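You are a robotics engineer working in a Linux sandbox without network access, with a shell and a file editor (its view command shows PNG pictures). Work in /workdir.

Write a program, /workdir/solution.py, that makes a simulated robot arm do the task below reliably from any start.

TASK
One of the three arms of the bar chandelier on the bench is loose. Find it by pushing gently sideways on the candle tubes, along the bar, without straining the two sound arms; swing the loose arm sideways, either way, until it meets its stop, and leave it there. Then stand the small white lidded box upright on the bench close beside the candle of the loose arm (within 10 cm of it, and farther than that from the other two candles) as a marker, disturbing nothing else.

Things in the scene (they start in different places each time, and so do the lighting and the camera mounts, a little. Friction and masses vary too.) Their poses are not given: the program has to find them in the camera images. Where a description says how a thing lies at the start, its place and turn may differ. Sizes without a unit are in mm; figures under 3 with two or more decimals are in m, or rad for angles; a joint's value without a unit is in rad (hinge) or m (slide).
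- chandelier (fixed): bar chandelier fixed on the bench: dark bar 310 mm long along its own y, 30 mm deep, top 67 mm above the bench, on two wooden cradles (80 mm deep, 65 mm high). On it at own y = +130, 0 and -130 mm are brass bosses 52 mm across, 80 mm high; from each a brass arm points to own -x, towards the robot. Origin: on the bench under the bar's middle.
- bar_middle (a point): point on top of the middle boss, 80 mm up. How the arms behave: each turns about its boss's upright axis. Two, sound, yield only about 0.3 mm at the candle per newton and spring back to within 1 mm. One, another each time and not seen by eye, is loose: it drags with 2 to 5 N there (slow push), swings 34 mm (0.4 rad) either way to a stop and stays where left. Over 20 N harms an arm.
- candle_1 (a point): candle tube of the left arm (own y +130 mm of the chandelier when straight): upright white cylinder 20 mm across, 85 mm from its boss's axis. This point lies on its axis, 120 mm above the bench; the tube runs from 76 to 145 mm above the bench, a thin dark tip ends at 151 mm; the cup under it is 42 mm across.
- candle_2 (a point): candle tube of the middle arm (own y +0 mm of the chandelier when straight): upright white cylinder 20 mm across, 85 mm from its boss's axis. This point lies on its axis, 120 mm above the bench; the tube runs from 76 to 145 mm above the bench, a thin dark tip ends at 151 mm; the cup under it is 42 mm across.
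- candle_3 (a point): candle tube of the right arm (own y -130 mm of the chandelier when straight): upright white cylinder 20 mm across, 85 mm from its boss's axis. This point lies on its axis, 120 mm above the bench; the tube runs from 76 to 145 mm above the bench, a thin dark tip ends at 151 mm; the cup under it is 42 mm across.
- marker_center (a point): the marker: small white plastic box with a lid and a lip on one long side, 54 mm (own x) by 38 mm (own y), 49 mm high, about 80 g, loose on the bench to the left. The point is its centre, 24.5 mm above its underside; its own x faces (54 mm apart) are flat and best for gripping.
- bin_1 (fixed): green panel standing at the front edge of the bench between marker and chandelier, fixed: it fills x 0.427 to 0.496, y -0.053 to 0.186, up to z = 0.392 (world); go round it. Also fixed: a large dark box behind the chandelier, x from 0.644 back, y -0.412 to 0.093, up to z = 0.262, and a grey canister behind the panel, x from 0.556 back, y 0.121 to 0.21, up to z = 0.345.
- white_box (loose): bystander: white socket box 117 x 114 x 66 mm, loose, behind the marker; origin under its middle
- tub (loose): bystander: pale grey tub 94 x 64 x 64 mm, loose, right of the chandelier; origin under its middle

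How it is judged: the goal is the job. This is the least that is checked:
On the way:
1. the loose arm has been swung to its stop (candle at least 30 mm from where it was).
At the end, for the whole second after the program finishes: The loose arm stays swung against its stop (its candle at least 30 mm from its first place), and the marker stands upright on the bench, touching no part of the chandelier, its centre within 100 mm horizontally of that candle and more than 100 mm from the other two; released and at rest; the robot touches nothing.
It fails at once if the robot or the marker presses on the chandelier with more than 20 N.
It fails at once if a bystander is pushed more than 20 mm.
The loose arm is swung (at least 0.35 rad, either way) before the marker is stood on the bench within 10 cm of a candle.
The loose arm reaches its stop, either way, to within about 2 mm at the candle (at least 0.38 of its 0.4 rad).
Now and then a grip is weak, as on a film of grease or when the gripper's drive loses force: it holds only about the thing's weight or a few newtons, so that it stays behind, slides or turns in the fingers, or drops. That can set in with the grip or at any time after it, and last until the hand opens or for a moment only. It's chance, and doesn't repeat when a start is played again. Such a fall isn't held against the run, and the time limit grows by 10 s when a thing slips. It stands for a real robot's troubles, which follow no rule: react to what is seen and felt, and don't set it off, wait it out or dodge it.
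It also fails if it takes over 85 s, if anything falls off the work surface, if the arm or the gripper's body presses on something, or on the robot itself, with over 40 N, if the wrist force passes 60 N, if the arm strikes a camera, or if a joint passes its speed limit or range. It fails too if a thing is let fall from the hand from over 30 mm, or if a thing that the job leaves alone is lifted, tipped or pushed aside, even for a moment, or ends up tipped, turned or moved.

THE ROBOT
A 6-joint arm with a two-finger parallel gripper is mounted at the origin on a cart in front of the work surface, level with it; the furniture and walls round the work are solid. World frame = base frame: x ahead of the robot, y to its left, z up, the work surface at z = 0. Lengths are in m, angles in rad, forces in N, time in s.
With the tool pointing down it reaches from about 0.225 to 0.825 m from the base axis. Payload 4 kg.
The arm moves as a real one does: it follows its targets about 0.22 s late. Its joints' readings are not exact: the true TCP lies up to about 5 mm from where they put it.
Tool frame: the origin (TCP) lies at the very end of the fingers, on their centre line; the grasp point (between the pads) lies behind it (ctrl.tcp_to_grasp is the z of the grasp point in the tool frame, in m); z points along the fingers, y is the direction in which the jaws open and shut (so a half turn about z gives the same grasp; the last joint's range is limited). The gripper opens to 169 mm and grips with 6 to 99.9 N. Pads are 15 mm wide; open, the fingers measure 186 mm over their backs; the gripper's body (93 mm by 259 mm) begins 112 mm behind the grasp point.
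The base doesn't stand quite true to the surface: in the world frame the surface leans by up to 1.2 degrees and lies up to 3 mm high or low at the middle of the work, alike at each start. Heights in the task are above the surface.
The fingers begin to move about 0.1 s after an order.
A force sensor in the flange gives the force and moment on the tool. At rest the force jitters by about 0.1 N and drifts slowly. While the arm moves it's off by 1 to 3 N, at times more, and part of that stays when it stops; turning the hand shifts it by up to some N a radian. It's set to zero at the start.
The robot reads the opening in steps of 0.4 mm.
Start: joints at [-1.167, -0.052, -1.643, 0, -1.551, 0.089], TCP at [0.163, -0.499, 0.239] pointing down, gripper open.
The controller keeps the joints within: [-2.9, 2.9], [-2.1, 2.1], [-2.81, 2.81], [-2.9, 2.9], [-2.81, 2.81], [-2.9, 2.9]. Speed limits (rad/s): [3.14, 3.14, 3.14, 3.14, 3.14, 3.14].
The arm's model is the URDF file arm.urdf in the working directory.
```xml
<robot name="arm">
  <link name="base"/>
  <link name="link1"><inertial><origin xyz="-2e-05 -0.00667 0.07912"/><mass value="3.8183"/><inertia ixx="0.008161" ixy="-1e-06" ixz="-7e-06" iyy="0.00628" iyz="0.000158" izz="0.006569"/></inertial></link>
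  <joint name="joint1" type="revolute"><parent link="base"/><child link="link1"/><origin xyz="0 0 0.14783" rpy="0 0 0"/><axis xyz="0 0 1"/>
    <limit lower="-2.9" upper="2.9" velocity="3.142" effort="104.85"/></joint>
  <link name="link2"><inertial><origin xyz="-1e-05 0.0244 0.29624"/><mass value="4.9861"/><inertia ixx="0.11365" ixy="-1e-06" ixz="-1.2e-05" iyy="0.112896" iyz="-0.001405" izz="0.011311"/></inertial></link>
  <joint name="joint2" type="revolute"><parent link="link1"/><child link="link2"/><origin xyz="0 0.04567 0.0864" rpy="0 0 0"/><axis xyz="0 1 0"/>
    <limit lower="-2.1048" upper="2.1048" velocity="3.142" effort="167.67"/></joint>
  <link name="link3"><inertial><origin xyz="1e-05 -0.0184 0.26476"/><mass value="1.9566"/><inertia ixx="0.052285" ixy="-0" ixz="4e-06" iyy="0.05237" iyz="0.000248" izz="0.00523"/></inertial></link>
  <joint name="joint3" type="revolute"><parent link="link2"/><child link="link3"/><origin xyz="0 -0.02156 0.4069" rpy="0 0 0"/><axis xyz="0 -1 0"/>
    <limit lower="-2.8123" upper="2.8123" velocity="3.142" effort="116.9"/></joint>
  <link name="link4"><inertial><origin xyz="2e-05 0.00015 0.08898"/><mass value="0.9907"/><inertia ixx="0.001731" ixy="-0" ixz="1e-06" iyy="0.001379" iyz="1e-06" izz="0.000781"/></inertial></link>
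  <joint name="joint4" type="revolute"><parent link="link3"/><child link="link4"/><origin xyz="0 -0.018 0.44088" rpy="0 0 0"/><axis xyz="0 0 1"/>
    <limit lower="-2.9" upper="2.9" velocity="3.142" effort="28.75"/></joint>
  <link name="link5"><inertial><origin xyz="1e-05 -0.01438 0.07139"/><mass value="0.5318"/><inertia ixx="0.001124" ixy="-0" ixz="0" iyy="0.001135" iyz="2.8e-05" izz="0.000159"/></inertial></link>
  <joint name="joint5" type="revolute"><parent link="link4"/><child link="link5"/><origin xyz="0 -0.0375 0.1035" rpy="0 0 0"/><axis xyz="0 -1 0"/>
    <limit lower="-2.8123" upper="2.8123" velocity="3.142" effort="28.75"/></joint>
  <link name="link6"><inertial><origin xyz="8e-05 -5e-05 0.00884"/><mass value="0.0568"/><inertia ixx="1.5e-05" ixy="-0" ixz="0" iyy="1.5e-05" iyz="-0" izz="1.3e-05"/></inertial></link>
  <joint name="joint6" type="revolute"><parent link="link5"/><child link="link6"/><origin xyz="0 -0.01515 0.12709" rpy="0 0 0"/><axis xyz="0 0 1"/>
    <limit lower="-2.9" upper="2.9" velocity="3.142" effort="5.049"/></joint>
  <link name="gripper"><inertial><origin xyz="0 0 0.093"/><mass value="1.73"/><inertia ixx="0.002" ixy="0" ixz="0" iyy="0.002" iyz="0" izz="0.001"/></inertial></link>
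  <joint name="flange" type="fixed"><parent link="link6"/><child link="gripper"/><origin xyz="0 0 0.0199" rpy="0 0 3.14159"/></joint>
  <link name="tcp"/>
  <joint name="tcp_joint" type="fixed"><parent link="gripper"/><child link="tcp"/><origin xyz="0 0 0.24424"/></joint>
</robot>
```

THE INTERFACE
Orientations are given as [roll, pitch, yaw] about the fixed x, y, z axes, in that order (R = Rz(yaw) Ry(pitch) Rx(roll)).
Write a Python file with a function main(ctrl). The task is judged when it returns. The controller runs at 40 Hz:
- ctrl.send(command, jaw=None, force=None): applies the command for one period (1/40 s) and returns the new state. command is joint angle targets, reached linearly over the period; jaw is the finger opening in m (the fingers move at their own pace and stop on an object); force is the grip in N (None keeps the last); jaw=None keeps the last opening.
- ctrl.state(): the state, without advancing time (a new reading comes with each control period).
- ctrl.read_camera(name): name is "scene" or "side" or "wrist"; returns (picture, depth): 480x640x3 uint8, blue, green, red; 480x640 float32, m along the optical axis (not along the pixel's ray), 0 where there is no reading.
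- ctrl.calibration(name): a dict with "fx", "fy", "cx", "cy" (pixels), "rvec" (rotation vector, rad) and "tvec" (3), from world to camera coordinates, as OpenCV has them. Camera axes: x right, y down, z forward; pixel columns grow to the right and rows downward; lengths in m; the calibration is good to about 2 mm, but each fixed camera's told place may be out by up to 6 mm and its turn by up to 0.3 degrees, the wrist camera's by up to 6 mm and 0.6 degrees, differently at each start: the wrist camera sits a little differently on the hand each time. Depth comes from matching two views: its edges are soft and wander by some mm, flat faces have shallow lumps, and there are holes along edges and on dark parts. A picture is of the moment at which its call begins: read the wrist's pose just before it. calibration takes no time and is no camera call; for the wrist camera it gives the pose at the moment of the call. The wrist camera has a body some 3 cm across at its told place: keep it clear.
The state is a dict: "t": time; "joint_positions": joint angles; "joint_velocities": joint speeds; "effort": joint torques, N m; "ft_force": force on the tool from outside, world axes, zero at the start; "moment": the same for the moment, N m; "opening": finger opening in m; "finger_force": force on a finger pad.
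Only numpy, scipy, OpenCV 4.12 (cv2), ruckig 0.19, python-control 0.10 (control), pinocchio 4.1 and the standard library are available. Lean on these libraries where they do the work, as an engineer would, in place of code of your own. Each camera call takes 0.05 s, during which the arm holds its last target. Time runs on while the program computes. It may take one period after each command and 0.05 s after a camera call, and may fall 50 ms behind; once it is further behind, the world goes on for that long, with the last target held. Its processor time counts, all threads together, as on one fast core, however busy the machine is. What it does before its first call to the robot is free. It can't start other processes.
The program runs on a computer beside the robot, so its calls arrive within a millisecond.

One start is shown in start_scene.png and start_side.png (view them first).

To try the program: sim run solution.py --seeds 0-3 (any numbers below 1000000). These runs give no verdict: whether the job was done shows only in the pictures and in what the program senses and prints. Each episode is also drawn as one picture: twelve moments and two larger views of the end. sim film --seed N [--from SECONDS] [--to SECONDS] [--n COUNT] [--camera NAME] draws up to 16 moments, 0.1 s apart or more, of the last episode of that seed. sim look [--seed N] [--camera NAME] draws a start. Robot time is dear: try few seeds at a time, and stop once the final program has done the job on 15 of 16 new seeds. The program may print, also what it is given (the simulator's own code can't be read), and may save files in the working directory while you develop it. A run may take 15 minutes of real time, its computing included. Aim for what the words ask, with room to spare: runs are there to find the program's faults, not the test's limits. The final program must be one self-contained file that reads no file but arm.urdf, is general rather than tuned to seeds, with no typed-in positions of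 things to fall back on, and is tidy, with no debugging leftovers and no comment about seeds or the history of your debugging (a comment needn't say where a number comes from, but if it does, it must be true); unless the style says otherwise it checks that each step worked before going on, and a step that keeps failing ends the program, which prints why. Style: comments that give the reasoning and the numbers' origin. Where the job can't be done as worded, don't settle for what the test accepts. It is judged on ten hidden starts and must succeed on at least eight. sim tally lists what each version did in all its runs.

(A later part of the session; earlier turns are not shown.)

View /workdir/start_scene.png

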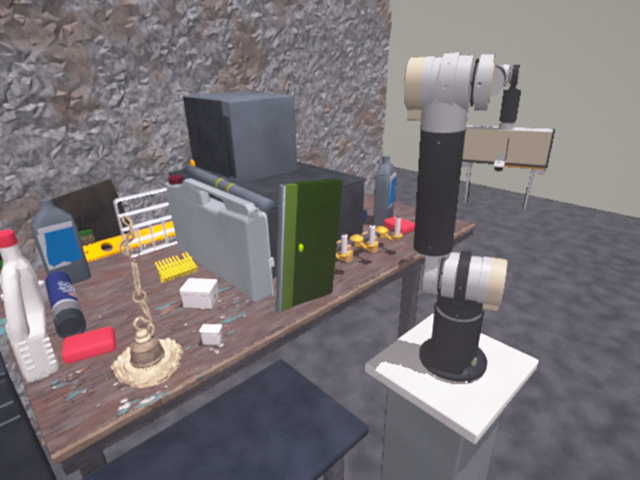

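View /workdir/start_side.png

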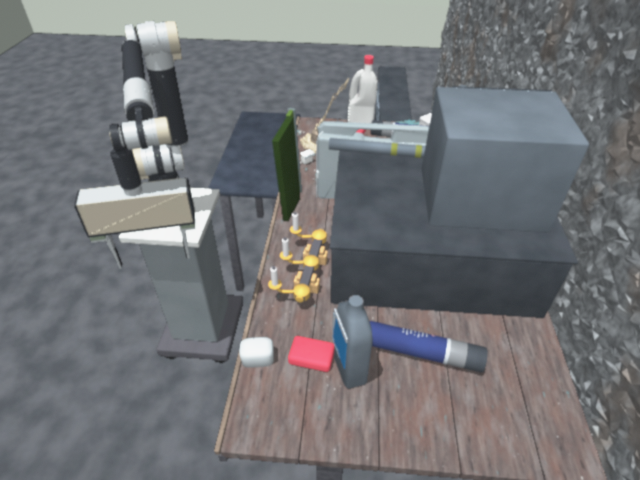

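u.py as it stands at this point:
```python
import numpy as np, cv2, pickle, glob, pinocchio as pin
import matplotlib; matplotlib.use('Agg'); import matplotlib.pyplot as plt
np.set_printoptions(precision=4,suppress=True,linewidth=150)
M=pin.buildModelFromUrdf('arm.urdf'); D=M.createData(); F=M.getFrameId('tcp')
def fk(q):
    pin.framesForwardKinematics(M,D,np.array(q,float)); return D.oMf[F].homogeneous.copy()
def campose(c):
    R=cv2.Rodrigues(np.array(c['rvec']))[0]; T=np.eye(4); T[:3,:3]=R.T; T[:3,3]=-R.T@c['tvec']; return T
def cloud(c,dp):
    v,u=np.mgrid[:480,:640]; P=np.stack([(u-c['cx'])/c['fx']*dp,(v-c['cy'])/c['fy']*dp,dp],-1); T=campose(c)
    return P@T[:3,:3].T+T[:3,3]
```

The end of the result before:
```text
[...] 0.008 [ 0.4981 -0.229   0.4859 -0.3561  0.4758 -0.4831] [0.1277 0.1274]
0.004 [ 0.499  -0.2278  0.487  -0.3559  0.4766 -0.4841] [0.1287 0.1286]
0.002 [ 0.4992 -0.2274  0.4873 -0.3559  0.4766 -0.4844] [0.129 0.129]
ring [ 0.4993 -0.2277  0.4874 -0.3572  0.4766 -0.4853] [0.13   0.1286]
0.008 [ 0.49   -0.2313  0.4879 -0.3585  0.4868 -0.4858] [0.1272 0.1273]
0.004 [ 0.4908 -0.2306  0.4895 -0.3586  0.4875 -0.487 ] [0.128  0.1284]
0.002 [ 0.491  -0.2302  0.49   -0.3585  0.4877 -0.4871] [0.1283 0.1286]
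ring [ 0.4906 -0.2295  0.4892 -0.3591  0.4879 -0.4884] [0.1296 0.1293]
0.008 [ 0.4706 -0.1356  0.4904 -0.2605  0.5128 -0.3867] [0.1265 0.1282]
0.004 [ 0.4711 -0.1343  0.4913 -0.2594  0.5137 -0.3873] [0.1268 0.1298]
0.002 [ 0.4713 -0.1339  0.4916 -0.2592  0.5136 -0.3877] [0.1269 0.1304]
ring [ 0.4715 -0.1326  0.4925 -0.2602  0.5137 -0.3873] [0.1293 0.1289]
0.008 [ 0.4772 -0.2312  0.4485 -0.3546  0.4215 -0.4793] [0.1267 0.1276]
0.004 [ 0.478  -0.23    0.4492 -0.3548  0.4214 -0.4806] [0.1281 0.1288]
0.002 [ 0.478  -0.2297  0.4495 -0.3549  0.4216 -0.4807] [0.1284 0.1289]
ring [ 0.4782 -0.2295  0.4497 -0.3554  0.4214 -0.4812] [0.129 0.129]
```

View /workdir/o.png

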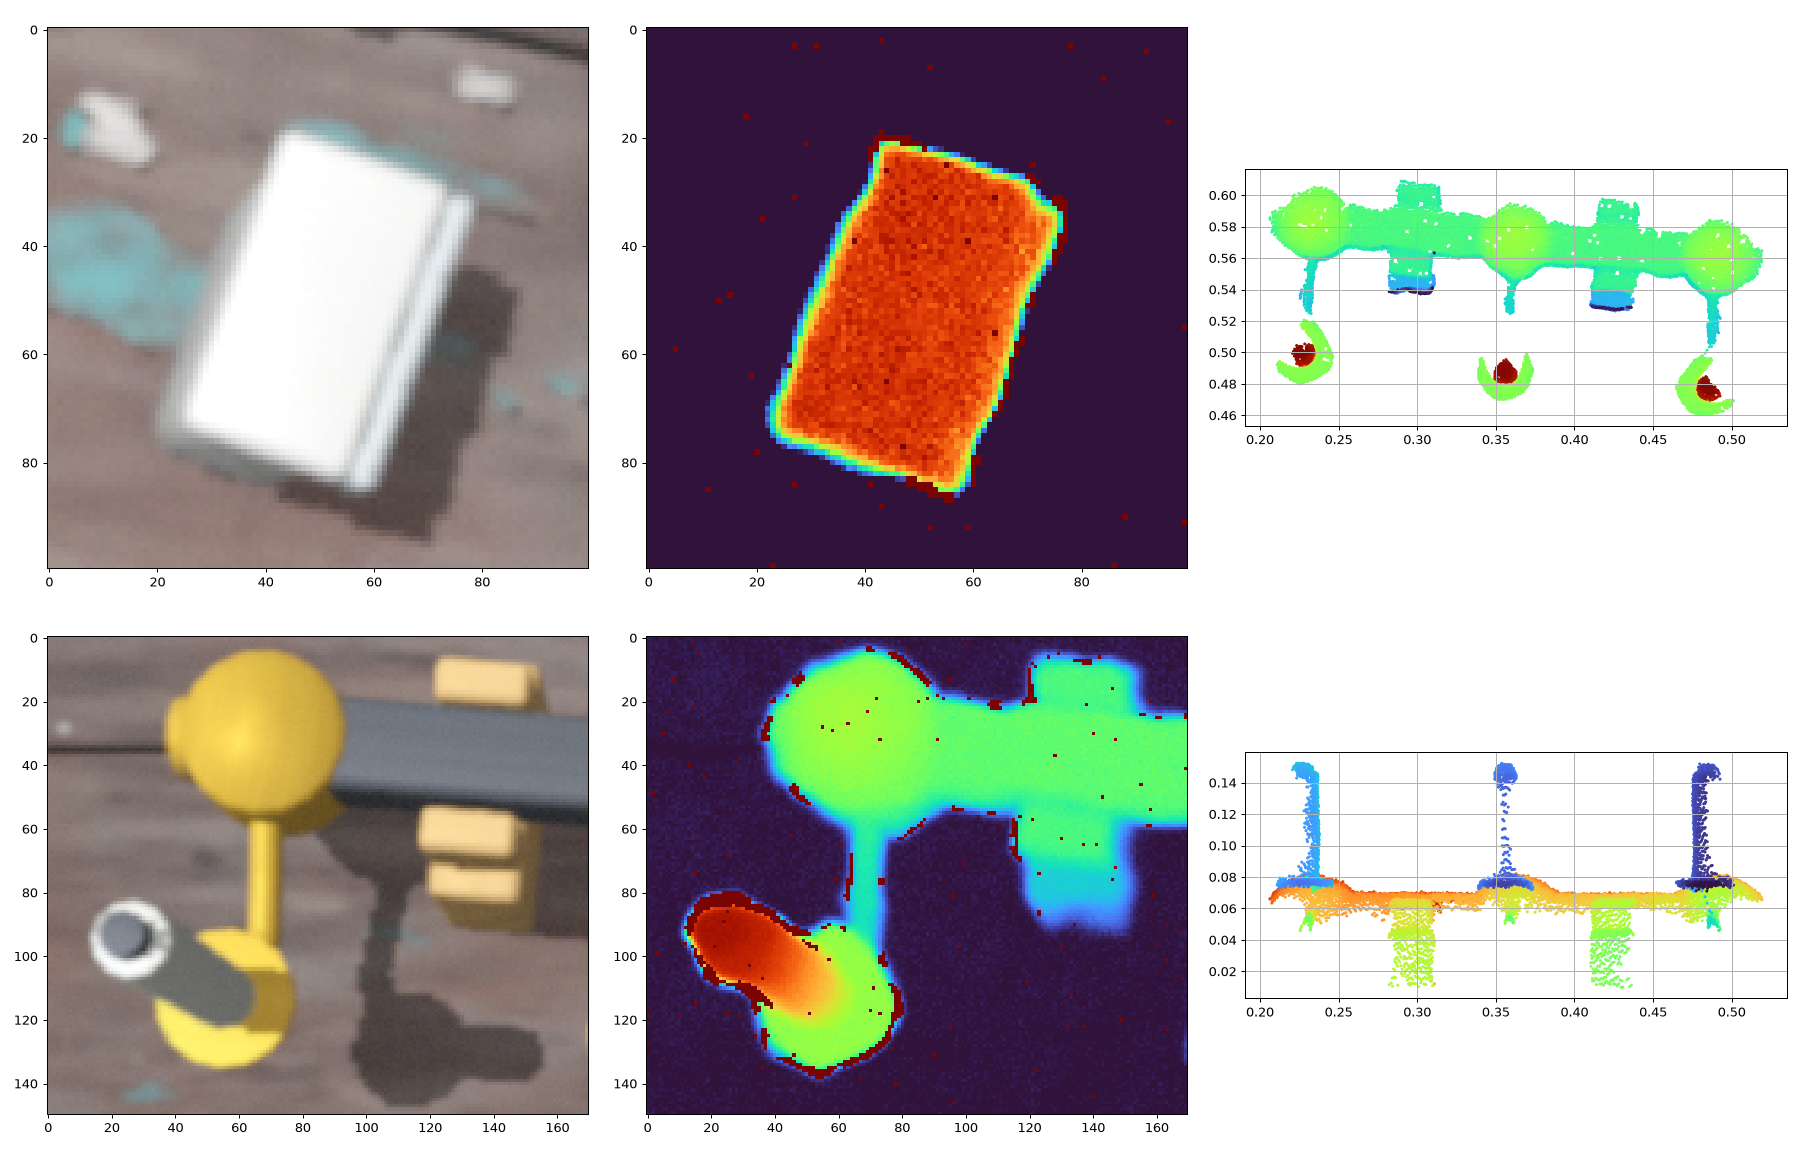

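```bash
cd /workdir; cat > solution.py <<'E'
"""Find the chandelier's loose arm by touch, swing it to its stop and mark it with the white box.

All looking is done with the wrist camera, which is first calibrated on the hand itself. The bench
is cramped, so the push direction, the grasp and the marker's spot are chosen by their clearance:
hand and forearm are a few rounded boxes, everything else is a cloud of points.

A pose is [x, y, z, yaw, tilt, roll] of the TCP. With tilt = roll = 0 the fingers point down and yaw
is the heading of the camera's side of the hand; tilt turns the hand about the jaws' axis.
"""
from collections import namedtuple

import cv2
import numpy as np
import pinocchio as pin
from scipy import ndimage
from scipy.spatial import cKDTree

RATE = 40
SETTLE = 0.5                     # twice the arm's lag

# Sizes from the task description.
PANEL = np.array([[0.427, -0.053, 0.0], [0.496, 0.186, 0.392]])
DARK_BOX = np.array([[0.644, -0.412, 0.0], [0.72, 0.093, 0.262]])    # cut off where the hand's
CANISTER = np.array([[0.556, 0.121, 0.0], [0.76, 0.21, 0.345]])      # work ends, at the back
BOSS_Y = np.array([0.13, 0.0, -0.13])
ARM, STOP = 0.085, 0.4
TUBE_RADIUS, CANDLE_TOP = 0.010, 0.151
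MARKER = np.array([0.054, 0.038, 0.049])
NEAR = 0.10
PAD_HALF_WIDTH, OPEN = 0.0075, 0.169

# The camera's side of the gripper's body and its lower edge (tool frame), measured in depth images.
BODY_FACE_X, BODY_EDGE_Z = 0.0297, -0.142

# The loose arm drags with up to 5 N and the sensor wanders by 1 to 2 N, so 8 N means "does not give".
# The higher limit is for a second round; both are far below the 20 N that harm an arm.
PUSH_LIMITS = (8.0, 11.0)
PUSH_HEIGHT = 0.12
PUSH_GAP = 0.009                 # three times the error of a seen candle
OVER_CANDLES = CANDLE_TOP + 0.025

GRIP_FORCE = 40.0
GRIP_HEIGHT = 0.039              # high on the marker, so that the hand's body stays above the candles
GRIP_OPENING = MARKER[0] + 0.02
LIFT = 0.025                     # carried low: if it slips out over the bench it lands upright
HOVER = 0.11

LANE_X = PANEL[0, 0] - 0.152     # the hand's corners are at most 0.144 from its axis
AMPLE = 0.018                    # more clearance than this is of no further use
LEAST = 0.003                    # with less than this a move is not made

MODEL = pin.buildModelFromUrdf("arm.urdf")
DATA = MODEL.createData()
TCP, FOREARM = MODEL.getFrameId("tcp"), MODEL.getFrameId("link4")

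Marker = namedtuple("Marker", "xy yaw")
Spot = namedtuple("Spot", "margin xy yaw")


class Failure(Exception):
    """A step that cannot be done; the message says why."""


# ---------------------------------------------------------------- kinematics and paths

def rotation(pose):
    return pin.rpy.rpyToMatrix(np.pi + pose[5], -pose[4], pose[3])


def turn(angle):
    return np.array([[np.cos(angle), -np.sin(angle)], [np.sin(angle), np.cos(angle)]])


def forward(q):
    pin.framesForwardKinematics(MODEL, DATA, q)
    return DATA.oMf[TCP].copy()


def inverse(pose, q=None):
    """Joint angles for a pose by Newton's method, from q or from the elbow-up, hand-down posture."""
    if q is None:
        azimuth = np.arctan2(pose[1], pose[0])
        q = np.array([azimuth, 0.1, -1.6, 0.0, -1.45, azimuth - pose[3]])
    goal = rotation(pose)
    for _ in range(50):
        tcp = forward(q)
        error = np.concatenate([pose[:3] - tcp.translation, pin.log3(goal @ tcp.rotation.T)])
        if error @ error < 1e-11:
            return q
        step = np.linalg.solve(pin.computeFrameJacobian(MODEL, DATA, q, TCP, pin.LOCAL_WORLD_ALIGNED), error)
        q = q + step * min(1.0, 0.4 / np.abs(step).max())
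    raise Failure(f"the pose {np.round(pose, 3)} is out of reach")


def raised(pose, height):
    return pose + [0, 0, height, 0, 0, 0]


def trajectory(waypoints, speed, blend=0.45):
    """One pose per period along straight legs; a moving average rounds the start, corners and end."""
    waypoints = np.array(waypoints)
    legs = np.diff(waypoints, axis=0)
    durations = np.maximum(np.linalg.norm(legs[:, :3], axis=1) / speed, np.abs(legs[:, 3:]).max(1) / 1.6)
    times = np.r_[0, np.cumsum(durations + 1e-6)]
    ticks = np.arange(-blend / 2, times[-1] + blend / 2 + 1 / RATE, 1 / RATE)
    poses = np.column_stack([np.interp(ticks, times, column) for column in waypoints.T])
    window = np.hanning(2 * int(blend * RATE / 2) + 1)
    return ndimage.convolve1d(poses, window / window.sum(), axis=0, mode="nearest")


def by_lane(start, end, veer=0.0):
    """Waypoints out to the lane in front of the bench, along it (round the panel) and in again."""
    leave = np.r_[LANE_X, start[1] + veer, start[2:]]
    enter = np.r_[LANE_X, end[1:]]
    beside_panel = []
    if (start[1] > PANEL[1, 1]) != (end[1] > PANEL[1, 1]):
        # Here the hand is upright and its bracket faces away from the panel.
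        ends = PANEL[::-1, 1] if start[1] > end[1] else PANEL[:, 1]
        beside_panel = [np.array([LANE_X, y, pose[2], np.clip(pose[3], -1.2, 1.2), 0, 0])
                        for y, pose in zip(ends, (start, end))]
    return [start, leave, *beside_panel, enter, end]


# ---------------------------------------------------------------- clearance

def solids(q, opening, held_tilt):
    """Rounded boxes (frame, low corner, high corner, radius) round the hand, wrist and forearm.

    Their sizes are from the task description and from depth images of the robot.
    """
    tool = forward(q)
    forearm = DATA.oMf[FOREARM].copy()
    jaw = opening / 2
    parts = [(tool, (-0.0075, -jaw - 0.010, -0.065), (0.0075, jaw + 0.010, 0.0), 0),       # fingers
             (tool, (-0.013, -jaw - 0.012, -0.124), (0.013, jaw + 0.012, -0.065), 0),      # their roots
             (tool, (-0.031, -jaw - 0.048, -0.14), (0.031, jaw + 0.048, -0.1235), 0),      # their slides
             (tool, (-0.063, -0.13, -0.245), (0.031, 0.13, -0.135), 0),                    # body, bracket
             (tool, (0.03, 0.012, -0.224), (0.083, 0.012, -0.224), 0.024),                 # camera
             (tool, (0, 0, -0.39), (0, 0, -0.245), 0.033),                                 # wrist
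             (forearm, (0, -0.055, 0.1035), (0, 0.045, 0.1035), 0.035),                    # wrist drive
             (forearm, (0, 0, -0.3), (0, 0, 0.1035), 0.04)]                                # forearm
    if held_tilt is not None:
        # The marker's top is level when the hand has the tilt with which it was gripped.
        frame = tool * pin.SE3(pin.rpy.rpyToMatrix(0, -held_tilt, 0), np.array([0, 0, -0.0115]))
        across, along = MARKER[1] / 2 + 0.002, MARKER[0] / 2
        parts.append((frame, (-across, -along, GRIP_HEIGHT - MARKER[2]), (across, along, GRIP_HEIGHT), 0))
    return parts


def clearance(points, q, opening, held_tilt=None, shifts=np.zeros((1, 3))):
    """Distance (up to AMPLE) between the points and the robot at q, for each shift of the robot."""
    gap = np.full(len(shifts), AMPLE if np.all(np.abs(q) < MODEL.upperPositionLimit - 0.08) else -1.0)
    for frame, low, high, radius in solids(q, opening, held_tilt):
        axes, half = frame.rotation, np.subtract(high, low) / 2
        local = axes.T @ points.T - (frame.translation @ axes + low + half)[:, None]
        moves = shifts @ axes
        reach = half + radius + AMPLE
        close = ((local > (moves.min(0) - reach)[:, None]) & (local < (moves.max(0) + reach)[:, None])).all(0)
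        if close.any():
            local, moves = local[:, close].astype(np.float32), moves.astype(np.float32)
            squared = sum(np.maximum(np.abs(local[k] - moves[:, k, None]) - float(half[k]), 0) ** 2
                          for k in range(3))
            gap = np.minimum(gap, np.sqrt(squared.min(1)) - radius)
    return gap


def path_clearance(points, poses, opening, held_tilt=None):
    gap, q = AMPLE, None
    for pose in [*poses[::3], poses[-1]]:
        q = inverse(pose, q)
        gap = min(gap, clearance(points, q, opening, held_tilt)[0])
    return gap


def outline(low, high, step):
    corners = np.array([low[:2], (low[0], high[1]), high[:2], (high[0], low[1])], float)
    return np.vstack([np.linspace(a, b, int(np.linalg.norm(b - a) / step) + 1, endpoint=False)
                      for a, b in zip(corners, np.roll(corners, 1, axis=0))])


def circle(centre, radius):
    angles = np.linspace(0, 2 * np.pi, int(2 * np.pi * radius / 0.007), endpoint=False)
    return centre + radius * np.c_[np.cos(angles), np.sin(angles)]


def columns(xy, top):
    """Points from the given heights down to the bench: nothing is to be moved in under anything."""
    tops = np.c_[xy, np.broadcast_to(top, len(xy))]
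    points = np.vstack([tops - [0, 0, drop] for drop in np.arange(0, 0.5, 0.025)])
    return points[points[:, 2] > 0.005]


FIXTURES = np.vstack([columns(outline(*box, 0.012), box[1, 2]) for box in (PANEL, DARK_BOX, CANISTER)])


# ---------------------------------------------------------------- perception

def unproject(calibration, depth):
    """World coordinates of every pixel."""
    to_camera = cv2.Rodrigues(np.asarray(calibration["rvec"], float))[0]
    u = (np.arange(depth.shape[1]) - calibration["cx"]) / calibration["fx"]
    v = (np.arange(depth.shape[0]) - calibration["cy"]) / calibration["fy"]
    return (np.dstack([u * depth, v[:, None] * depth, depth]) - calibration["tvec"]) @ to_camera


def blobs(mask, least_pixels):
    count, labels, stats, _ = cv2.connectedComponentsWithStats(mask.astype(np.uint8))
    return [labels == k for k in range(1, count) if stats[k, cv2.CC_STAT_AREA] >= least_pixels]


class Shot:
    """One wrist picture as points; `offset` (tool frame) corrects the camera's told place."""

    def __init__(self, ctrl, offset):
        tool = forward(np.array(ctrl.state()["joint_positions"]))
        calibration = ctrl.calibration("wrist")
        self.picture, depth = ctrl.read_camera("wrist")
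        self.depth = cv2.medianBlur(depth, 3)
        self.world = unproject(calibration, self.depth) + tool.rotation @ offset
        self.tool = (self.world - tool.translation) @ tool.rotation
        # Across an edge the depth is a blend of both sides and belongs to neither.
        jump = cv2.morphologyEx(self.depth, cv2.MORPH_GRADIENT, np.ones((3, 3), np.uint8))
        self.sure = (self.depth > 0) & (jump < 0.003 + 0.02 * self.depth)

    def camera_offset(self):
        """The camera's mounting error, from where the open hand's own parts appear."""
        x, y, z = np.moveaxis(self.tool, 2, 0)
        face = self.sure & (z < BODY_EDGE_Z + 0.012) & (np.abs(x - BODY_FACE_X) < 0.012) & (np.abs(y) < 0.03)
        if face.sum() < 1000:
            raise Failure("the wrist camera does not see the gripper's body")
        face_x = np.median(x[face])
        edge_z = np.percentile(z[face & (np.abs(x - face_x) < 0.002)], 99.7)
        mid_finger = self.sure & (np.abs(z + 0.038) < 0.022) & (np.abs(x - face_x + BODY_FACE_X) < 0.005)
        pads = [y[mid_finger & (np.abs(y - side * OPEN / 2) < 0.012)] for side in (-1, 1)]
        if min(map(len, pads)) < 30:
            raise Failure("the wrist camera does not see the pads")
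        return np.array([BODY_FACE_X - face_x, -np.mean([np.median(pad) for pad in pads]), BODY_EDGE_Z - edge_z])


class View(Shot):
    """A shot of the bench, with heights above the plane fitted to it."""

    def __init__(self, ctrl, offset):
        super().__init__(ctrl, offset)
        self.scene = (self.depth > 0) & ((self.tool[..., 2] > 0.025) | (np.abs(self.tool[..., 0]) > 0.07))
        # The bench leans by up to 1.2 degrees, so all of it in sight is within 25 mm of z = 0.
        level = self.world[self.scene & self.sure & (np.abs(self.world[..., 2]) < 0.025)][::15]
        level = level[level[:, 0] > LANE_X]
        if len(level) < 300:
            raise Failure("the bench is not in sight")
        design = np.c_[level[:, :2], np.ones(len(level))]
        self.plane = np.array([0, 0, np.median(level[:, 2])])
        for tolerance in (0.008, 0.005, 0.003, 0.002):
            inliers = np.abs(design @ self.plane - level[:, 2]) < tolerance
            self.plane = np.linalg.lstsq(design[inliers], level[inliers, 2], rcond=None)[0]
        self.height = self.world[..., 2] - self.bench_z(self.world[..., :2])

    def bench_z(self, xy):
        return xy @ self.plane[:2] + self.plane[2]

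    def front_edge(self):
        """x of the bench's front edge, which runs along y; the median ignores hidden stretches."""
        bench = self.world[self.scene & self.sure & (np.abs(self.height) < 0.004)]
        strips = np.round(bench[:, 1] / 0.02)
        return np.median(ndimage.minimum(bench[:, 0], strips - strips.min(), np.unique(strips) - strips.min()))

    def clutter(self, ignore):
        """Obstacle points for whatever stands on the bench, except near the xy points in `ignore`."""
        standing = self.scene & self.sure & (self.height > 0.012) & (self.world[..., 0] < CANISTER[1, 0])
        points = self.world[ndimage.binary_opening(standing, np.ones((3, 3)))]
        for low, high in (PANEL, DARK_BOX, CANISTER):
            points = points[~((points[:, :2] > low[:2] - 0.012) & (points[:, :2] < high[:2] + 0.012)).all(1)]
        points = points[np.argsort(-points[:, 2])]
        cells = np.round(points[:, :2] / 0.008) @ [1000, 1]
        points = points[np.unique(cells, return_index=True)[1]]
        points = points[cKDTree(ignore).query(points[:, :2])[0] > 0.014]
        return columns(points[:, :2], points[:, 2])

    def candle_tips(self):
        """xy of all small things that end at a candle's height."""
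        tips = []
        for blob in blobs(self.scene & (self.height > CANDLE_TOP - 0.02), 80):
            heights, xy = self.height[blob], self.world[blob][:, :2]
            top = np.percentile(heights, 90)
            tip = xy[heights > top - 0.003]      # lower down only the side facing the camera shows
            if abs(top - CANDLE_TOP) < 0.006 and np.ptp(tip, axis=0).max() < 3 * TUBE_RADIUS:
                tips.append(tip.mean(0))
        return np.reshape(tips, (-1, 2))

    def marker(self):
        """The marker if it is seen standing upright: a white top of its size at its height."""
        _, saturation, value = cv2.split(cv2.cvtColor(self.picture, cv2.COLOR_BGR2HSV))
        lid = self.scene & (np.abs(self.height - MARKER[2]) < 0.007) & (saturation < 60) & (value > 110)
        found = []
        for blob in blobs(ndimage.binary_opening(lid, np.ones((3, 3))), 300):
            centre, size, angle = cv2.minAreaRect(self.world[blob][:, :2].astype(np.float32) * 1000)
            misfit = np.abs(np.sort(size)[::-1] / 1000 - MARKER[:2]).max()
            # Lying on a side it would be 38 or 54 mm high.
            if misfit < 0.009 and abs(np.median(self.height[blob]) - MARKER[2]) < 0.003:
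                yaw = np.radians(angle) + (np.pi / 2 if size[1] > size[0] else 0)
                found.append((misfit, Marker(np.array(centre) / 1000, (yaw + np.pi / 2) % np.pi - np.pi / 2)))
        return min(found, key=lambda entry: entry[0])[1] if found else None


class Chandelier:
    """The chandelier's place, from its three candles while they stand straight."""

    def __init__(self, view):
        tips = view.candle_tips()
        tips = tips[np.argsort(-tips[:, 1])]
        if len(tips) != 3 or np.abs(np.linalg.norm(np.diff(tips, axis=0), axis=1) - BOSS_Y[0]).max() > 0.008:
            raise Failure(f"no row of three candles is seen, only {np.round(tips, 3).tolist()}")
        along = tips[0] - tips[2]
        self.yaw = np.arctan2(-along[0], along[1])
        self.origin = tips.mean(0) + turn(self.yaw) @ [ARM, 0]
        self.straight_tips = tips
        self.bench_z = view.bench_z

    def to_world(self, own):
        return self.origin + np.asarray(own) @ turn(self.yaw).T

    def candles(self, angles):
        """xy of the candles; an arm's angle is positive towards the chandelier's own +y."""
        return self.to_world(np.c_[-ARM * np.cos(angles), BOSS_Y + ARM * np.sin(angles)])

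    def seen_angles(self, view):
        """The arms' angles, from how far each candle's tip has moved along the bar."""
        tips = view.candle_tips()
        distance, index = cKDTree(tips).query(self.straight_tips)
        if distance.max() > ARM * STOP + 0.01:
            raise Failure("a candle is no longer seen")
        return np.arcsin((tips[index] - self.straight_tips) @ turn(self.yaw)[:, 1] / ARM)

    def points(self, angles):
        # The cradles' places and width along the bar are measured in depth images.
        shapes = [(self.to_world(outline((-0.015, -0.155), (0.015, 0.155), 0.008)), 0.067)]
        shapes += [(self.to_world(outline((-0.04, y - 0.016), (0.04, y + 0.016), 0.008)), 0.065)
                   for y in (-0.065, 0.065)]
        for y, candle in zip(BOSS_Y, self.candles(angles)):
            boss = self.to_world([0, y])
            shapes += [(circle(boss, 0.026), 0.08), (circle(candle, 0.021), 0.078),
                       (circle(candle, TUBE_RADIUS), CANDLE_TOP)]
            shapes += [(np.linspace(boss, candle, 12) + side * turn(self.yaw)[:, 1], 0.066)
                       for side in (-0.005, 0.005)]
        return np.vstack([columns(xy, top + self.bench_z(xy)) for xy, top in shapes])


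def marker_footprint(marker):
    x, y = np.meshgrid(np.linspace(-0.5, 0.5, 10), np.linspace(-0.5, 0.5, 8))
    return marker.xy + (np.c_[x.ravel(), y.ravel()] * MARKER[:2]) @ turn(marker.yaw).T


def marking_margin(xy, candles, loose):
    """By how much xy is within 10 cm of the loose arm's candle and beyond 10 cm from the others."""
    beyond = np.linalg.norm(xy[..., None, :] - candles, axis=-1) - NEAR
    return np.where(np.arange(3) == loose, -beyond, beyond).min(-1)


# ---------------------------------------------------------------- the robot

class Robot:
    def __init__(self, ctrl):
        self.ctrl = ctrl
        self.q = np.array(ctrl.state()["joint_positions"])
        tcp = forward(self.q)
        roll, pitch, yaw = pin.rpy.matrixToRpy(tcp.rotation)
        self.pose = np.r_[tcp.translation, yaw, -pitch, roll % (2 * np.pi) - np.pi]
        self.jaw = OPEN
        self.camera_offset = Shot(ctrl, np.zeros(3)).camera_offset()

    def step(self, pose):
        self.pose, self.q = pose, inverse(pose, self.q)
        return self.ctrl.send(self.q, self.jaw, GRIP_FORCE)

    def wait(self, seconds):
        return [self.step(self.pose) for _ in range(round(seconds * RATE))]

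    def follow(self, poses, interrupt=None):
        """Run a trajectory; False if `interrupt(state)` ended it early."""
        for pose in poses:
            state = self.step(pose)
            if interrupt and interrupt(state):
                return False
        return True

    def move(self, *waypoints, speed=0.35):
        self.follow(trajectory([self.pose, *waypoints], speed))

    def set_jaw(self, opening):
        """Order an opening and wait until the fingers are at rest."""
        self.jaw = opening
        openings = [state["opening"] for state in self.wait(0.25)]
        while np.ptp(openings[-5:]) > 0.0005 and len(openings) < 3 * RATE:
            openings.append(self.step(self.pose)["opening"])

    def rest_force(self):
        """The force sensor's present zero, taken once the arm has stopped."""
        return np.mean([state["ft_force"] for state in self.wait(SETTLE)[-6:]], axis=0)

    def shot(self):
        return Shot(self.ctrl, self.camera_offset)

    def look(self):
        self.wait(SETTLE)
        return View(self.ctrl, self.camera_offset)

    def holds_marker(self):
        return abs(self.ctrl.state()["opening"] - MARKER[0]) < 0.008

    def grip_pose(self, xy, bench_z, yaw, tilt):
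        pose = np.r_[xy, bench_z + GRIP_HEIGHT, yaw, tilt, 0]
        pose[:3] -= self.ctrl.tcp_to_grasp * rotation(pose)[:, 2]
        return pose


def overlook(y, height):
    """A pose above the bench's front edge from which the camera sees the whole working strip."""
    return np.array([PANEL[0, 0] - 0.015, y, height, 0, 0.3, 0])


# ---------------------------------------------------------------- the job

class Job:
    def __init__(self, ctrl):
        self.robot = Robot(ctrl)
        self.angles = np.zeros(3)
        self.loose = None

    def say(self, text):
        print(f"{self.robot.ctrl.state()['t']:5.1f} s  {text}")

    def survey_chandelier(self):
        """Look right of the panel, then again from squarely in front of the middle candle."""
        robot = self.robot
        robot.move(overlook(PANEL[0, 1] - 0.26, 0.27))
        self.over_chandelier = overlook(Chandelier(robot.look()).straight_tips[1, 1], 0.23)
        self.over_chandelier[0] -= 0.015         # keeps the open fingers from hiding a candle
        robot.move(self.over_chandelier)
        view = robot.look()
        self.chandelier = Chandelier(view)
        self.edge_x = view.front_edge()
        self.clutter = np.vstack([FIXTURES, view.clutter(self.chandelier.points(self.angles)[:, :2])])
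        self.say(f"chandelier at {np.round(self.chandelier.origin, 3)}, turned {self.chandelier.yaw:.2f} rad")

    def obstacles(self, angles):
        return np.vstack([self.clutter, self.chandelier.points(angles)])

    def plan_spot(self, angles, loose, tilt):
        """The marker's place and the hand's yaw with the largest least margin.

        The margins are those to the two distance rules, to the bench's edge and to every obstacle
        while the marker is brought in from the front.
        """
        candles = self.chandelier.candles(angles)
        points = self.obstacles(angles)
        points = points[np.abs(points[:, 1] - candles[loose, 1]) < 0.26]

        def best(xs, ys, yaws):
            grid = np.stack(np.meshgrid(xs, ys, indexing="ij"), axis=-1)
            rules = marking_margin(grid, candles, loose)
            allowed = (rules > LEAST) & (grid[..., 0] > self.edge_x + MARKER[1] / 2 - 0.005)
            if not allowed.any():
                return Spot(-1.0, candles[loose], 0.0)
            on_the_way = np.logical_or.accumulate(allowed[::-1])[::-1]
            centre = grid[allowed].mean(0)
            shifts = np.c_[grid[on_the_way] - centre, np.zeros(on_the_way.sum())]
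            spots = []
            for yaw in yaws:
                q = inverse(self.robot.grip_pose(centre, self.chandelier.bench_z(centre), yaw, tilt))
                gap = np.full(rules.shape, -1.0)
                gap[on_the_way] = clearance(points, q, GRIP_OPENING, tilt, shifts)
                # A few mm of overhang would not upset the marker, hence the allowance at the edge.
                support = grid[..., 0] - self.edge_x - np.abs(turn(yaw)[0]) @ MARKER[1::-1] / 2 + 0.005
                margin = np.minimum.reduce([np.minimum.accumulate(gap), rules, support])
                # Among equally safe spots, prefer those close to the candle and little turning.
                merit = margin - 0.02 * np.linalg.norm(grid - candles[loose], axis=-1) - 0.0003 * abs(yaw)
                index = np.unravel_index(merit.argmax(), merit.shape)
                spots.append((merit[index], Spot(margin[index], grid[index], yaw)))
            return max(spots, key=lambda entry: entry[0])[1]

        x, y = candles[loose]
        lead_in = np.arange(self.edge_x - 0.05, self.edge_x + 0.01, 0.02)
        spot = best(np.r_[lead_in, np.arange(self.edge_x + 0.018, x + 0.04, 0.008)],
                    y + np.arange(-0.088, 0.089, 0.008), self.chandelier.yaw + np.arange(-6, 7) * np.pi / 8)
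        fine = np.arange(-0.006, 0.0061, 0.002)
        x, y = spot.xy
        return best(np.r_[np.arange(self.edge_x - 0.05, x - 0.008, 0.01), x + fine], y + fine,
                    spot.yaw + np.linspace(-0.2, 0.2, 5))

    def push_pose(self, arm, side, travel):
        """The shut fingers' tip beside a candle that has gone `travel` along its arc (< 0: short of it).

        The hand's long side lies across the bar and it leans towards the robot, clear of the dark box.
        It also trails the tip, so that only the tip touches; pushing left it trails further, away
        from the panel.
        """
        angle = max(travel, 0) / ARM
        along = ARM * np.sin(angle) + min(travel, 0) - TUBE_RADIUS - PAD_HALF_WIDTH
        xy = self.chandelier.to_world([-ARM * np.cos(angle), BOSS_Y[arm] + side * along])
        return np.r_[xy, self.chandelier.bench_z(xy) + PUSH_HEIGHT,
                     self.chandelier.yaw - np.pi / 2, -0.3 if side > 0 else 0.08, 0.15]

    def choose_side(self, arm):
        """The direction of push that leaves most room, for the push itself and for the marker."""
        def room(side):
            angles = side * STOP * np.eye(3)[arm]
            ends = [inverse(self.push_pose(arm, side, travel)) for travel in (-PUSH_GAP, ARM * STOP + 0.005)]
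            gap = min(clearance(self.clutter, q, 0.0)[0] for q in ends)
            return min(gap, self.plan_spot(angles, arm, 0.0).margin) if gap > 2 * LEAST else gap - 1
        return max((1, -1), key=room)

    def push(self, arm, side, limit):
        """Push a candle until it resists with `limit` newtons; returns how far along its arc it is then."""
        robot = self.robot
        begin, end = ARM * abs(self.angles[arm]), ARM * STOP
        travel = begin - PUSH_GAP
        start = self.push_pose(arm, side, travel)
        robot.jaw = 0.0
        above = raised(start, OVER_CANDLES - PUSH_HEIGHT)
        robot.move(above)
        robot.set_jaw(0.0)
        robot.move(start, speed=0.15)
        zero = robot.rest_force()
        direction = side * turn(self.chandelier.yaw)[:, 1]
        forces = [0.0] * 3
        while (force := np.mean(forces[-3:])) < limit and travel < end + 0.012:
            # The arm runs on for 0.22 s, so it creeps wherever something stiff may be met and as the
            # force rises; it is brisker only once a candle has given more than a sound one can.
            speed = 0.012 if begin + 0.007 < travel < end - 0.007 else 0.005 if travel < end - 0.007 else 0.003
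            travel += max(speed * np.clip((limit + 1 - force) / 5, 0, 1), 0.0015) / RATE
            state = robot.step(self.push_pose(arm, side, travel))
            forces.append((zero - state["ft_force"])[:2] @ direction)
        tip = forward(np.array(state["joint_positions"])).translation
        reached = travel - (robot.pose - np.r_[tip, 0, 0, 0])[:2] @ direction
        back = self.push_pose(arm, side, reached - PUSH_GAP)
        for pose in np.linspace(self.push_pose(arm, side, reached - 0.001), back, 8):
            forces.append((zero - robot.step(pose)["ft_force"])[:2] @ direction)
        robot.move(raised(back, OVER_CANDLES - PUSH_HEIGHT), speed=0.2)
        self.say(f"candle {arm + 1} pushed {'left' if side > 0 else 'right'}: "
                 f"{reached * 1000:.1f} mm at {max(forces):.1f} N")
        if force < limit:
            raise Failure(f"candle {arm + 1} was pushed past where its stop should be and did not resist")
        return reached

    def find_and_swing(self):
        """Push the candles in turn. A sound one resists at once; the loose one only at its stop."""
        sides = {}
        for limit in PUSH_LIMITS:
            for arm in range(3):
                if arm not in sides:
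                    sides[arm] = self.choose_side(arm)
                # A sound arm gives under 4 mm at these forces.
                if self.push(arm, sides[arm], limit) > 0.009:
                    self.loose = arm
                    return self.confirm_swing(sides[arm])
        raise Failure("none of the three arms gave way")

    def confirm_swing(self, side):
        """See that the loose arm is at its stop, and push on if it is not."""
        robot = self.robot
        for pushes_left in (2, 1, 0):
            robot.move(self.over_chandelier)
            robot.set_jaw(OPEN)
            angles = self.chandelier.seen_angles(robot.look())
            self.say(f"arms seen at {np.round(angles, 3)} rad")
            # The angle is seen to about 0.015 rad, and the push has ended on something stiff.
            if side * angles[self.loose] > STOP - 0.025:
                self.angles[self.loose] = side * STOP
                return
            self.angles[self.loose] = angles[self.loose]
            if pushes_left:
                self.push(self.loose, side, PUSH_LIMITS[-1])
        raise Failure("the loose arm does not stay at its stop")

    def search_marker(self):
        """Look for the marker from above, first on the side of the panel where it was last."""
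        robot = self.robot
        # On the left the hand stays above the panel's height, to see tall things whole.
        places = [overlook(PANEL[1, 1] + 0.17, 0.31) + [0.03, 0, 0, 0, 0, 0], self.over_chandelier]
        for place in places if self.marker_on_left else places[::-1]:
            robot.jaw = OPEN
            if (place[1] > PANEL[1, 1]) == (robot.pose[1] > PANEL[1, 1]):
                robot.move(np.r_[robot.pose[:2], place[2], robot.pose[3:]], place)
            else:
                robot.move(*by_lane(robot.pose, place)[1:], speed=0.45)
            view = robot.look()
            if marker := view.marker():
                self.say(f"marker at {np.round(marker.xy, 3)}, turned {marker.yaw:.2f} rad")
                return view, marker
        raise Failure("the marker is not seen standing upright on the bench")

    def plan_transfer(self, view, marker):
        """Choose the grasp and the spot together: the hand's tilt must be the same at both."""
        robot = self.robot
        points = self.obstacles(self.angles)
        if marker.xy[1] > PANEL[1, 1]:
            points = np.vstack([points, view.clutter(marker_footprint(marker))])
        nearby = points[np.abs(points[:, 1] - marker.xy[1]) < 0.26]
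        grasps = []
        for yaw in marker.yaw + np.array([-np.pi / 2, np.pi / 2]):
            for tilt in (0.0, 0.15, -0.15, 0.3, -0.3):
                pose = robot.grip_pose(marker.xy, view.bench_z(marker.xy), yaw, tilt)
                down = np.linspace(0, view.bench_z(marker.xy) + 0.25, 10)[:, None] * [0, 0, 1]
                q = inverse(pose)
                gap = clearance(nearby, q, GRIP_OPENING, None, down).min()
                exits = {veer: clearance(nearby, q, MARKER[0], tilt,
                                         np.linspace([0, 0, LIFT], [LANE_X - pose[0], veer, LIFT], 14)).min()
                         for veer in (0.0, 0.05, -0.05, 0.1, -0.1, 0.15)}
                veer = max(exits, key=exits.get)
                grasps.append((min(gap, exits[veer]), yaw, tilt, veer))
        best, best_merit, spots = None, -np.inf, {}
        for gap, yaw, tilt, veer in sorted(grasps, key=lambda grasp: 0.01 * abs(grasp[2]) - grasp[0]):
            penalty = 0.01 * abs(tilt)
            if gap - penalty <= best_merit + 0.001:
                break
            if tilt not in spots:
                spots[tilt] = self.plan_spot(self.angles, self.loose, tilt)
            margin = min(gap, spots[tilt].margin)
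            if margin - penalty > best_merit:
                best, best_merit = (margin, yaw, tilt, veer), margin - penalty
        margin, yaw, tilt, veer = best
        if margin < LEAST:
            raise Failure("there is no room to take the marker and stand it by the loose candle")
        spot = spots[tilt]
        self.say(f"grasp yaw {yaw:.2f} tilt {tilt:.2f}; spot {np.round(spot.xy, 3)} yaw {spot.yaw:.2f}; "
                 f"least margin {margin * 1000:.0f} mm")
        return yaw, tilt, veer, spot, points

    def grasp(self, view, marker, yaw, tilt):
        """Look again from close by, go down and close; returns the pose of the grip."""
        robot = self.robot
        grip = robot.grip_pose(marker.xy, view.bench_z(marker.xy), yaw, tilt)
        robot.jaw = GRIP_OPENING
        robot.move(np.r_[LANE_X + 0.1, grip[1], robot.pose[2:]] if grip[1] < PANEL[1, 1] else robot.pose,
                   np.r_[grip[:2], robot.pose[2], grip[3:]], raised(grip, HOVER + 0.04))
        closer = robot.look()
        seen = closer.marker()
        if seen and np.linalg.norm(seen.xy - marker.xy) < 0.015:
            yaw += (seen.yaw - marker.yaw + np.pi / 2) % np.pi - np.pi / 2
            grip = robot.grip_pose(seen.xy, closer.bench_z(seen.xy), yaw, tilt)
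        robot.move(raised(grip, HOVER), grip, speed=0.2)
        robot.wait(0.3)
        robot.set_jaw(0.0)
        return grip

    def seat_check(self):
        """Returns a test of whether the marker still sits in the fingers as it does now."""
        robot = self.robot
        first = robot.shot()
        between_pads = (np.abs(first.tool - [0, 0, -0.005]) < [0.03, MARKER[0] / 2 - 0.005, 0.025]).all(-1)
        pixels = between_pads & first.sure

        def seated():
            change = np.abs(robot.shot().depth - first.depth)[pixels]
            return robot.holds_marker() and len(change) > 200 and np.mean(change > 0.003) < 0.25
        return seated

    def set_down(self, pose, seated):
        """Lower the marker until the bench is felt, let go and rise."""
        robot = self.robot
        if robot.holds_marker():
            if seated:      # otherwise it hangs lower than planned, so the whole way is felt out
                robot.move(raised(pose, 0.005), speed=0.08)
            zero = robot.rest_force()
            descent = [np.r_[robot.pose[:2], z, robot.pose[3:]]
                       for z in np.arange(robot.pose[2], pose[2] - 0.006, -0.005 / RATE)]
            if robot.follow(descent, lambda state: state["ft_force"][2] - zero[2] > 2.5):
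                self.say("the bench was not felt")
            else:
                robot.step(raised(robot.pose, 0.001))    # the target was that far ahead of the arm
        robot.set_jaw(GRIP_OPENING)
        robot.move(np.r_[robot.pose[:2], pose[2] + OVER_CANDLES, robot.pose[3:]], speed=0.2)

    def transfer(self):
        """One try at bringing the marker to its spot; True if it was set down there."""
        robot = self.robot
        view, marker = self.search_marker()
        yaw, tilt, veer, spot, points = self.plan_transfer(view, marker)
        grip = self.grasp(view, marker, yaw, tilt)
        goal = robot.grip_pose(spot.xy, self.chandelier.bench_z(spot.xy), spot.yaw, tilt)
        route = trajectory(by_lane(raised(grip, LIFT), raised(goal, LIFT), veer), 0.35)
        if path_clearance(points, route, MARKER[0], tilt) < LEAST:
            self.set_down(grip, False)
            raise Failure("the way to the marker's spot is not clear")
        seated = self.seat_check()
        robot.move(raised(grip, LIFT), speed=0.1)
        robot.wait(0.3)
        if not seated():
            self.say("the marker stayed behind or slid in the fingers")
            self.set_down(grip, False)
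            return False
        arrived = robot.follow(route, lambda _: not robot.holds_marker())
        self.marker_on_left = robot.pose[1] > PANEL[:, 1].mean()
        robot.wait(0.3)
        if not arrived:
            self.say(f"the marker slipped out near {np.round(robot.pose[:2], 2)}")
            robot.move(raised(robot.pose, OVER_CANDLES))
            return False
        still_seated = seated()
        if not still_seated:
            self.say("the marker has shifted in the fingers")
        self.set_down(goal, still_seated)
        return True

    def marked(self):
        """See that the marker stands where it should, clear of the chandelier."""
        robot = self.robot
        view = robot.look()
        marker = view.marker()
        if not marker:
            robot.move(self.over_chandelier)
            robot.set_jaw(OPEN)
            marker = robot.look().marker()
        if not marker:
            self.say("the marker is not seen at its spot")
            return False
        candles = self.chandelier.candles(self.angles)
        gap = cKDTree(self.chandelier.points(self.angles)[:, :2]).query(marker_footprint(marker))[0].min()
        self.say(f"marker stands at {np.round(marker.xy, 3)}, {gap * 1000:.0f} mm clear of the chandelier and "
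                 f"{np.round(np.linalg.norm(candles - marker.xy, axis=1) * 1000)} mm from the candles")
        return marking_margin(marker.xy, candles, self.loose) > LEAST and gap > LEAST

    def run(self):
        self.survey_chandelier()
        self.find_and_swing()
        self.marker_on_left = True
        for _ in range(4):
            if self.transfer() and self.marked():
                self.say(f"done: the arm of candle {self.loose + 1} is the loose one")
                return
        raise Failure("the marker could not be stood at its spot in four tries")


def main(ctrl):
    try:
        Job(ctrl).run()
    except Failure as failure:
        print(f"Stopped: {failure}.")
E
cat > a.py <<'E'
from u import *
import solution as S, time
class C:
    tcp_to_grasp=-.0115
    def __init__(s,e): s.e=e
    def state(s): return s.e[3]
    def calibration(s,n): return s.e[0]
    def read_camera(s,n): return s.e[1],s.e[2]
for f in sorted(glob.glob('d1_*.pkl')):
    d=pickle.load(open(f,'rb')); t=time.time(); j=S.Job(C(d['c1'])); off=j.robot.camera_offset; t1=time.time()
    v=S.View(C(d['c1']),off); t2=time.time(); j.chandelier=S.Chandelier(v); j.edge_x=v.front_edge(); cl=v.clutter(j.chandelier.points(j.angles)[:,:2]); j.clutter=np.vstack([S.FIXTURES,cl]); t3=time.time()
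    vm=S.View(C(d['m1']),off); m=vm.marker()
    print(off*1e3,j.chandelier.origin,j.chandelier.yaw,j.edge_x,len(cl),len(S.FIXTURES),m,np.diff([t,t1,t2,t3]))
    for arm in range(3):
        t=time.time(); side=j.choose_side(arm); t1=time.time(); j.loose=arm; j.angles=side*.4*np.eye(3)[arm]
        yaw,tilt,veer,spot,pts=j.plan_transfer(vm,m); t2=time.time()
        g=j.robot.grip_pose(m.xy,vm.bench_z(m.xy),yaw,tilt); goal=j.robot.grip_pose(spot.xy,j.chandelier.bench_z(spot.xy),spot.yaw,tilt)
        r=S.trajectory(S.by_lane(S.raised(g,S.LIFT),S.raised(goal,S.LIFT),veer),.35); pc=S.path_clearance(pts,r,.054,tilt); t3=time.time()
        q=np.array([S.inverse(p) for p in r])
        print('    ',arm,side,veer,'path',round(pc,4),len(r)/40,abs(np.diff(q,axis=0)).max()*40,np.diff([t,t1,t2,t3]))
        j.angles=np.zeros(3)
d=pickle.load(open('d2.pkl','rb'))
fig,ax=plt.subplots(1,2,figsize=(16,10))
for k in range(5):
    c,im,dp,s=d['h%d'%k]; P=cloud(c,dp); S.forward(s['joint_positions']); T=S.DATA.oMf[S.FOREARM].homogeneous; Q=(P-T[:3,3])@T[:3,:3]
    g=cv2.morphologyEx(dp,cv2.MORPH_GRADIENT,np.ones((3,3))); m=(dp>0)&(g<.012)&(abs(Q[...,2])<.35)&(np.hypot(Q[...,0],Q[...,1])<.12)
    ax[0].scatter(Q[m][:,0],Q[m][:,2],s=1);ax[1].scatter(Q[m][:,1],Q[m][:,2],s=1)
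for a in ax: a.set_aspect('equal'); a.grid()
plt.savefig('o.png',dpi=70)
E
OMP_NUM_THREADS=1 python3 a.py
```

View /workdir/o.png

```text
[ 0.7473  4.1004 -0.0174] [ 0.5583 -0.3653] -0.18176755362974933 0.4020308875005076 655 2632 Marker(xy=array([0.5111, 0.3287]), yaw=np.float64(-0.18111306362080093)) [0.0654 0.0349 0.0381]
  1.9 s  grasp yaw -1.75 tilt 0.00; spot [ 0.446 -0.209] yaw -0.18; least margin 18 mm
     0 1 0.0 path 0.018 3.175 2.7415800254272282 [0.1448 0.1553 0.0214]
  1.9 s  grasp yaw -1.75 tilt 0.00; spot [ 0.446 -0.328] yaw -1.46; least margin 17 mm
     1 -1 0.0 path 0.0169 3.525 1.964287630721433 [0.0948 0.1282 0.0416]
  1.9 s  grasp yaw -1.75 tilt 0.00; spot [ 0.448 -0.506] yaw 1.10; least margin 18 mm
     2 1 0.0 path 0.018 4.8 2.209342649115209 [0.1129 0.1278 0.0493]
[ 1.2398 -1.8247  1.194 ] [ 0.5673 -0.3778] -0.16556338398100554 0.4018031874197221 647 2632 Marker(xy=array([0.5277, 0.3019]), yaw=np.float64(0.3117711755199917)) [0.058  0.0396 0.0496]
  1.9 s  grasp yaw -1.26 tilt 0.15; spot [ 0.456 -0.206] yaw 0.03; least margin 18 mm
     0 1 0.0 path 0.018 3.275 2.715283586796955 [0.2092 0.2402 0.0327]
  1.9 s  grasp yaw -1.26 tilt 0.15; spot [ 0.436 -0.338] yaw 0.03; least margin 18 mm
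     1 1 0.0 path 0.0179 3.6 2.7153369653437864 [0.0978 0.1216 0.0241]
  1.9 s  grasp yaw -1.26 tilt 0.15; spot [ 0.454 -0.521] yaw 0.91; least margin 18 mm
     2 1 0.0 path 0.018 4.7 2.261909558999231 [0.0945 0.1037 0.0294]
[ 2.3295 -1.2797 -1.3632] [ 0.5742 -0.362 ] -0.08797971516364803 0.4020572089415974 687 2632 Marker(xy=array([0.5408, 0.2783]), yaw=np.float64(-0.1643982656711369)) [0.0369 0.0289 0.0389]
  1.9 s  grasp yaw -1.74 tilt 0.15; spot [ 0.45  -0.203] yaw 0.01; least margin 17 mm
     0 1 0.0 path 0.0168 3.275 2.7364300898192906 [0.1345 0.1889 0.0271]
  1.9 s  grasp yaw -1.74 tilt 0.15; spot [ 0.442 -0.364] yaw 0.01; least margin 17 mm
     1 1 0.0 path 0.0168 3.7 2.736847190869589 [0.1032 0.1176 0.0342]
  1.9 s  grasp yaw -1.74 tilt 0.15; spot [ 0.448 -0.5  ] yaw 1.09; least margin 17 mm
     2 1 0.0 path 0.0168 4.775 2.474674137153432 [0.1484 0.1466 0.0473]
[-2.2659 -0.1377  1.9638] [ 0.573  -0.3598] -0.01357162819305333 0.4009901219655785 651 2632 Marker(xy=array([0.4868, 0.2715]), yaw=np.float64(-0.11641955442059615)) [0.0499 0.0374 0.0517]
  1.9 s  grasp yaw -1.69 tilt 0.30; spot [ 0.437 -0.2  ] yaw 0.09; least margin 18 mm
     0 1 0.0 path 0.018 3.1 2.9129487460367365 [0.1095 0.1464 0.0211]
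  1.9 s  grasp yaw -1.69 tilt 0.30; spot [ 0.435 -0.334] yaw -0.01; least margin 18 mm
     1 1 0.0 path 0.018 3.4 2.929715145365943 [0.0809 0.1146 0.0266]
  1.9 s  grasp yaw -1.69 tilt 0.30; spot [ 0.443 -0.492] yaw 0.38; least margin 18 mm
     2 1 0.0 path 0.018 4.125 2.8761307562231764 [0.1207 0.1171 0.0382]
[-6.3268 -1.7522 -2.0199] [ 0.5695 -0.2444] 0.16521187828458656 0.4025753270494141 666 2632 Marker(xy=array([0.5217, 0.4048]), yaw=np.float64(0.09410122418843114)) [0.0247 0.0249 0.0325]
  1.9 s  grasp yaw -1.48 tilt -0.15; spot [ 0.445 -0.15 ] yaw -1.80; least margin 15 mm
     0 1 0.0 path 0.0153 3.375 1.3816703321819346 [0.1126 0.5978 0.0333]
  1.9 s  grasp yaw -1.48 tilt 0.00; spot [ 0.437 -0.29 ] yaw -0.03; least margin 18 mm
     1 -1 0.0 path 0.018 3.675 2.7795338232742406 [0.0917 0.1383 0.0362]
  1.9 s  grasp yaw -1.48 tilt 0.00; spot [ 0.459 -0.428] yaw -0.03; least margin 18 mm
     2 -1 0.0 path 0.018 4.15 2.7795338244337975 [0.1433 0.1733 0.0482]
[-3.3975 -0.3338 -4.4423] [ 0.5279 -0.3735] -0.2214155648132039 0.40236011642679037 643 2632 Marker(xy=array([0.4737, 0.3891]), yaw=np.float64(-0.4428884829701394)) [0.0437 0.0358 0.0425]
  1.9 s  grasp yaw -2.01 tilt 0.00; spot [ 0.452 -0.202] yaw -0.91; least margin 18 mm
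     0 -1 0.0 path -1.0 3.25 2.019912699542026 [0.1751 0.1019 0.0323]
  1.9 s  grasp yaw -2.01 tilt 0.00; spot [ 0.438 -0.335] yaw -1.50; least margin 12 mm
     1 -1 0.0 path -1.0 3.6 2.0120311850729955 [0.0735 0.1951 0.0246]
  1.9 s  grasp yaw -2.01 tilt 0.00; spot [ 0.444 -0.577] yaw 1.55; least margin 18 mm
     2 -1 0.0 path -1.0 5.125 2.183318283357507 [0.0579 0.0761 0.0375]
```

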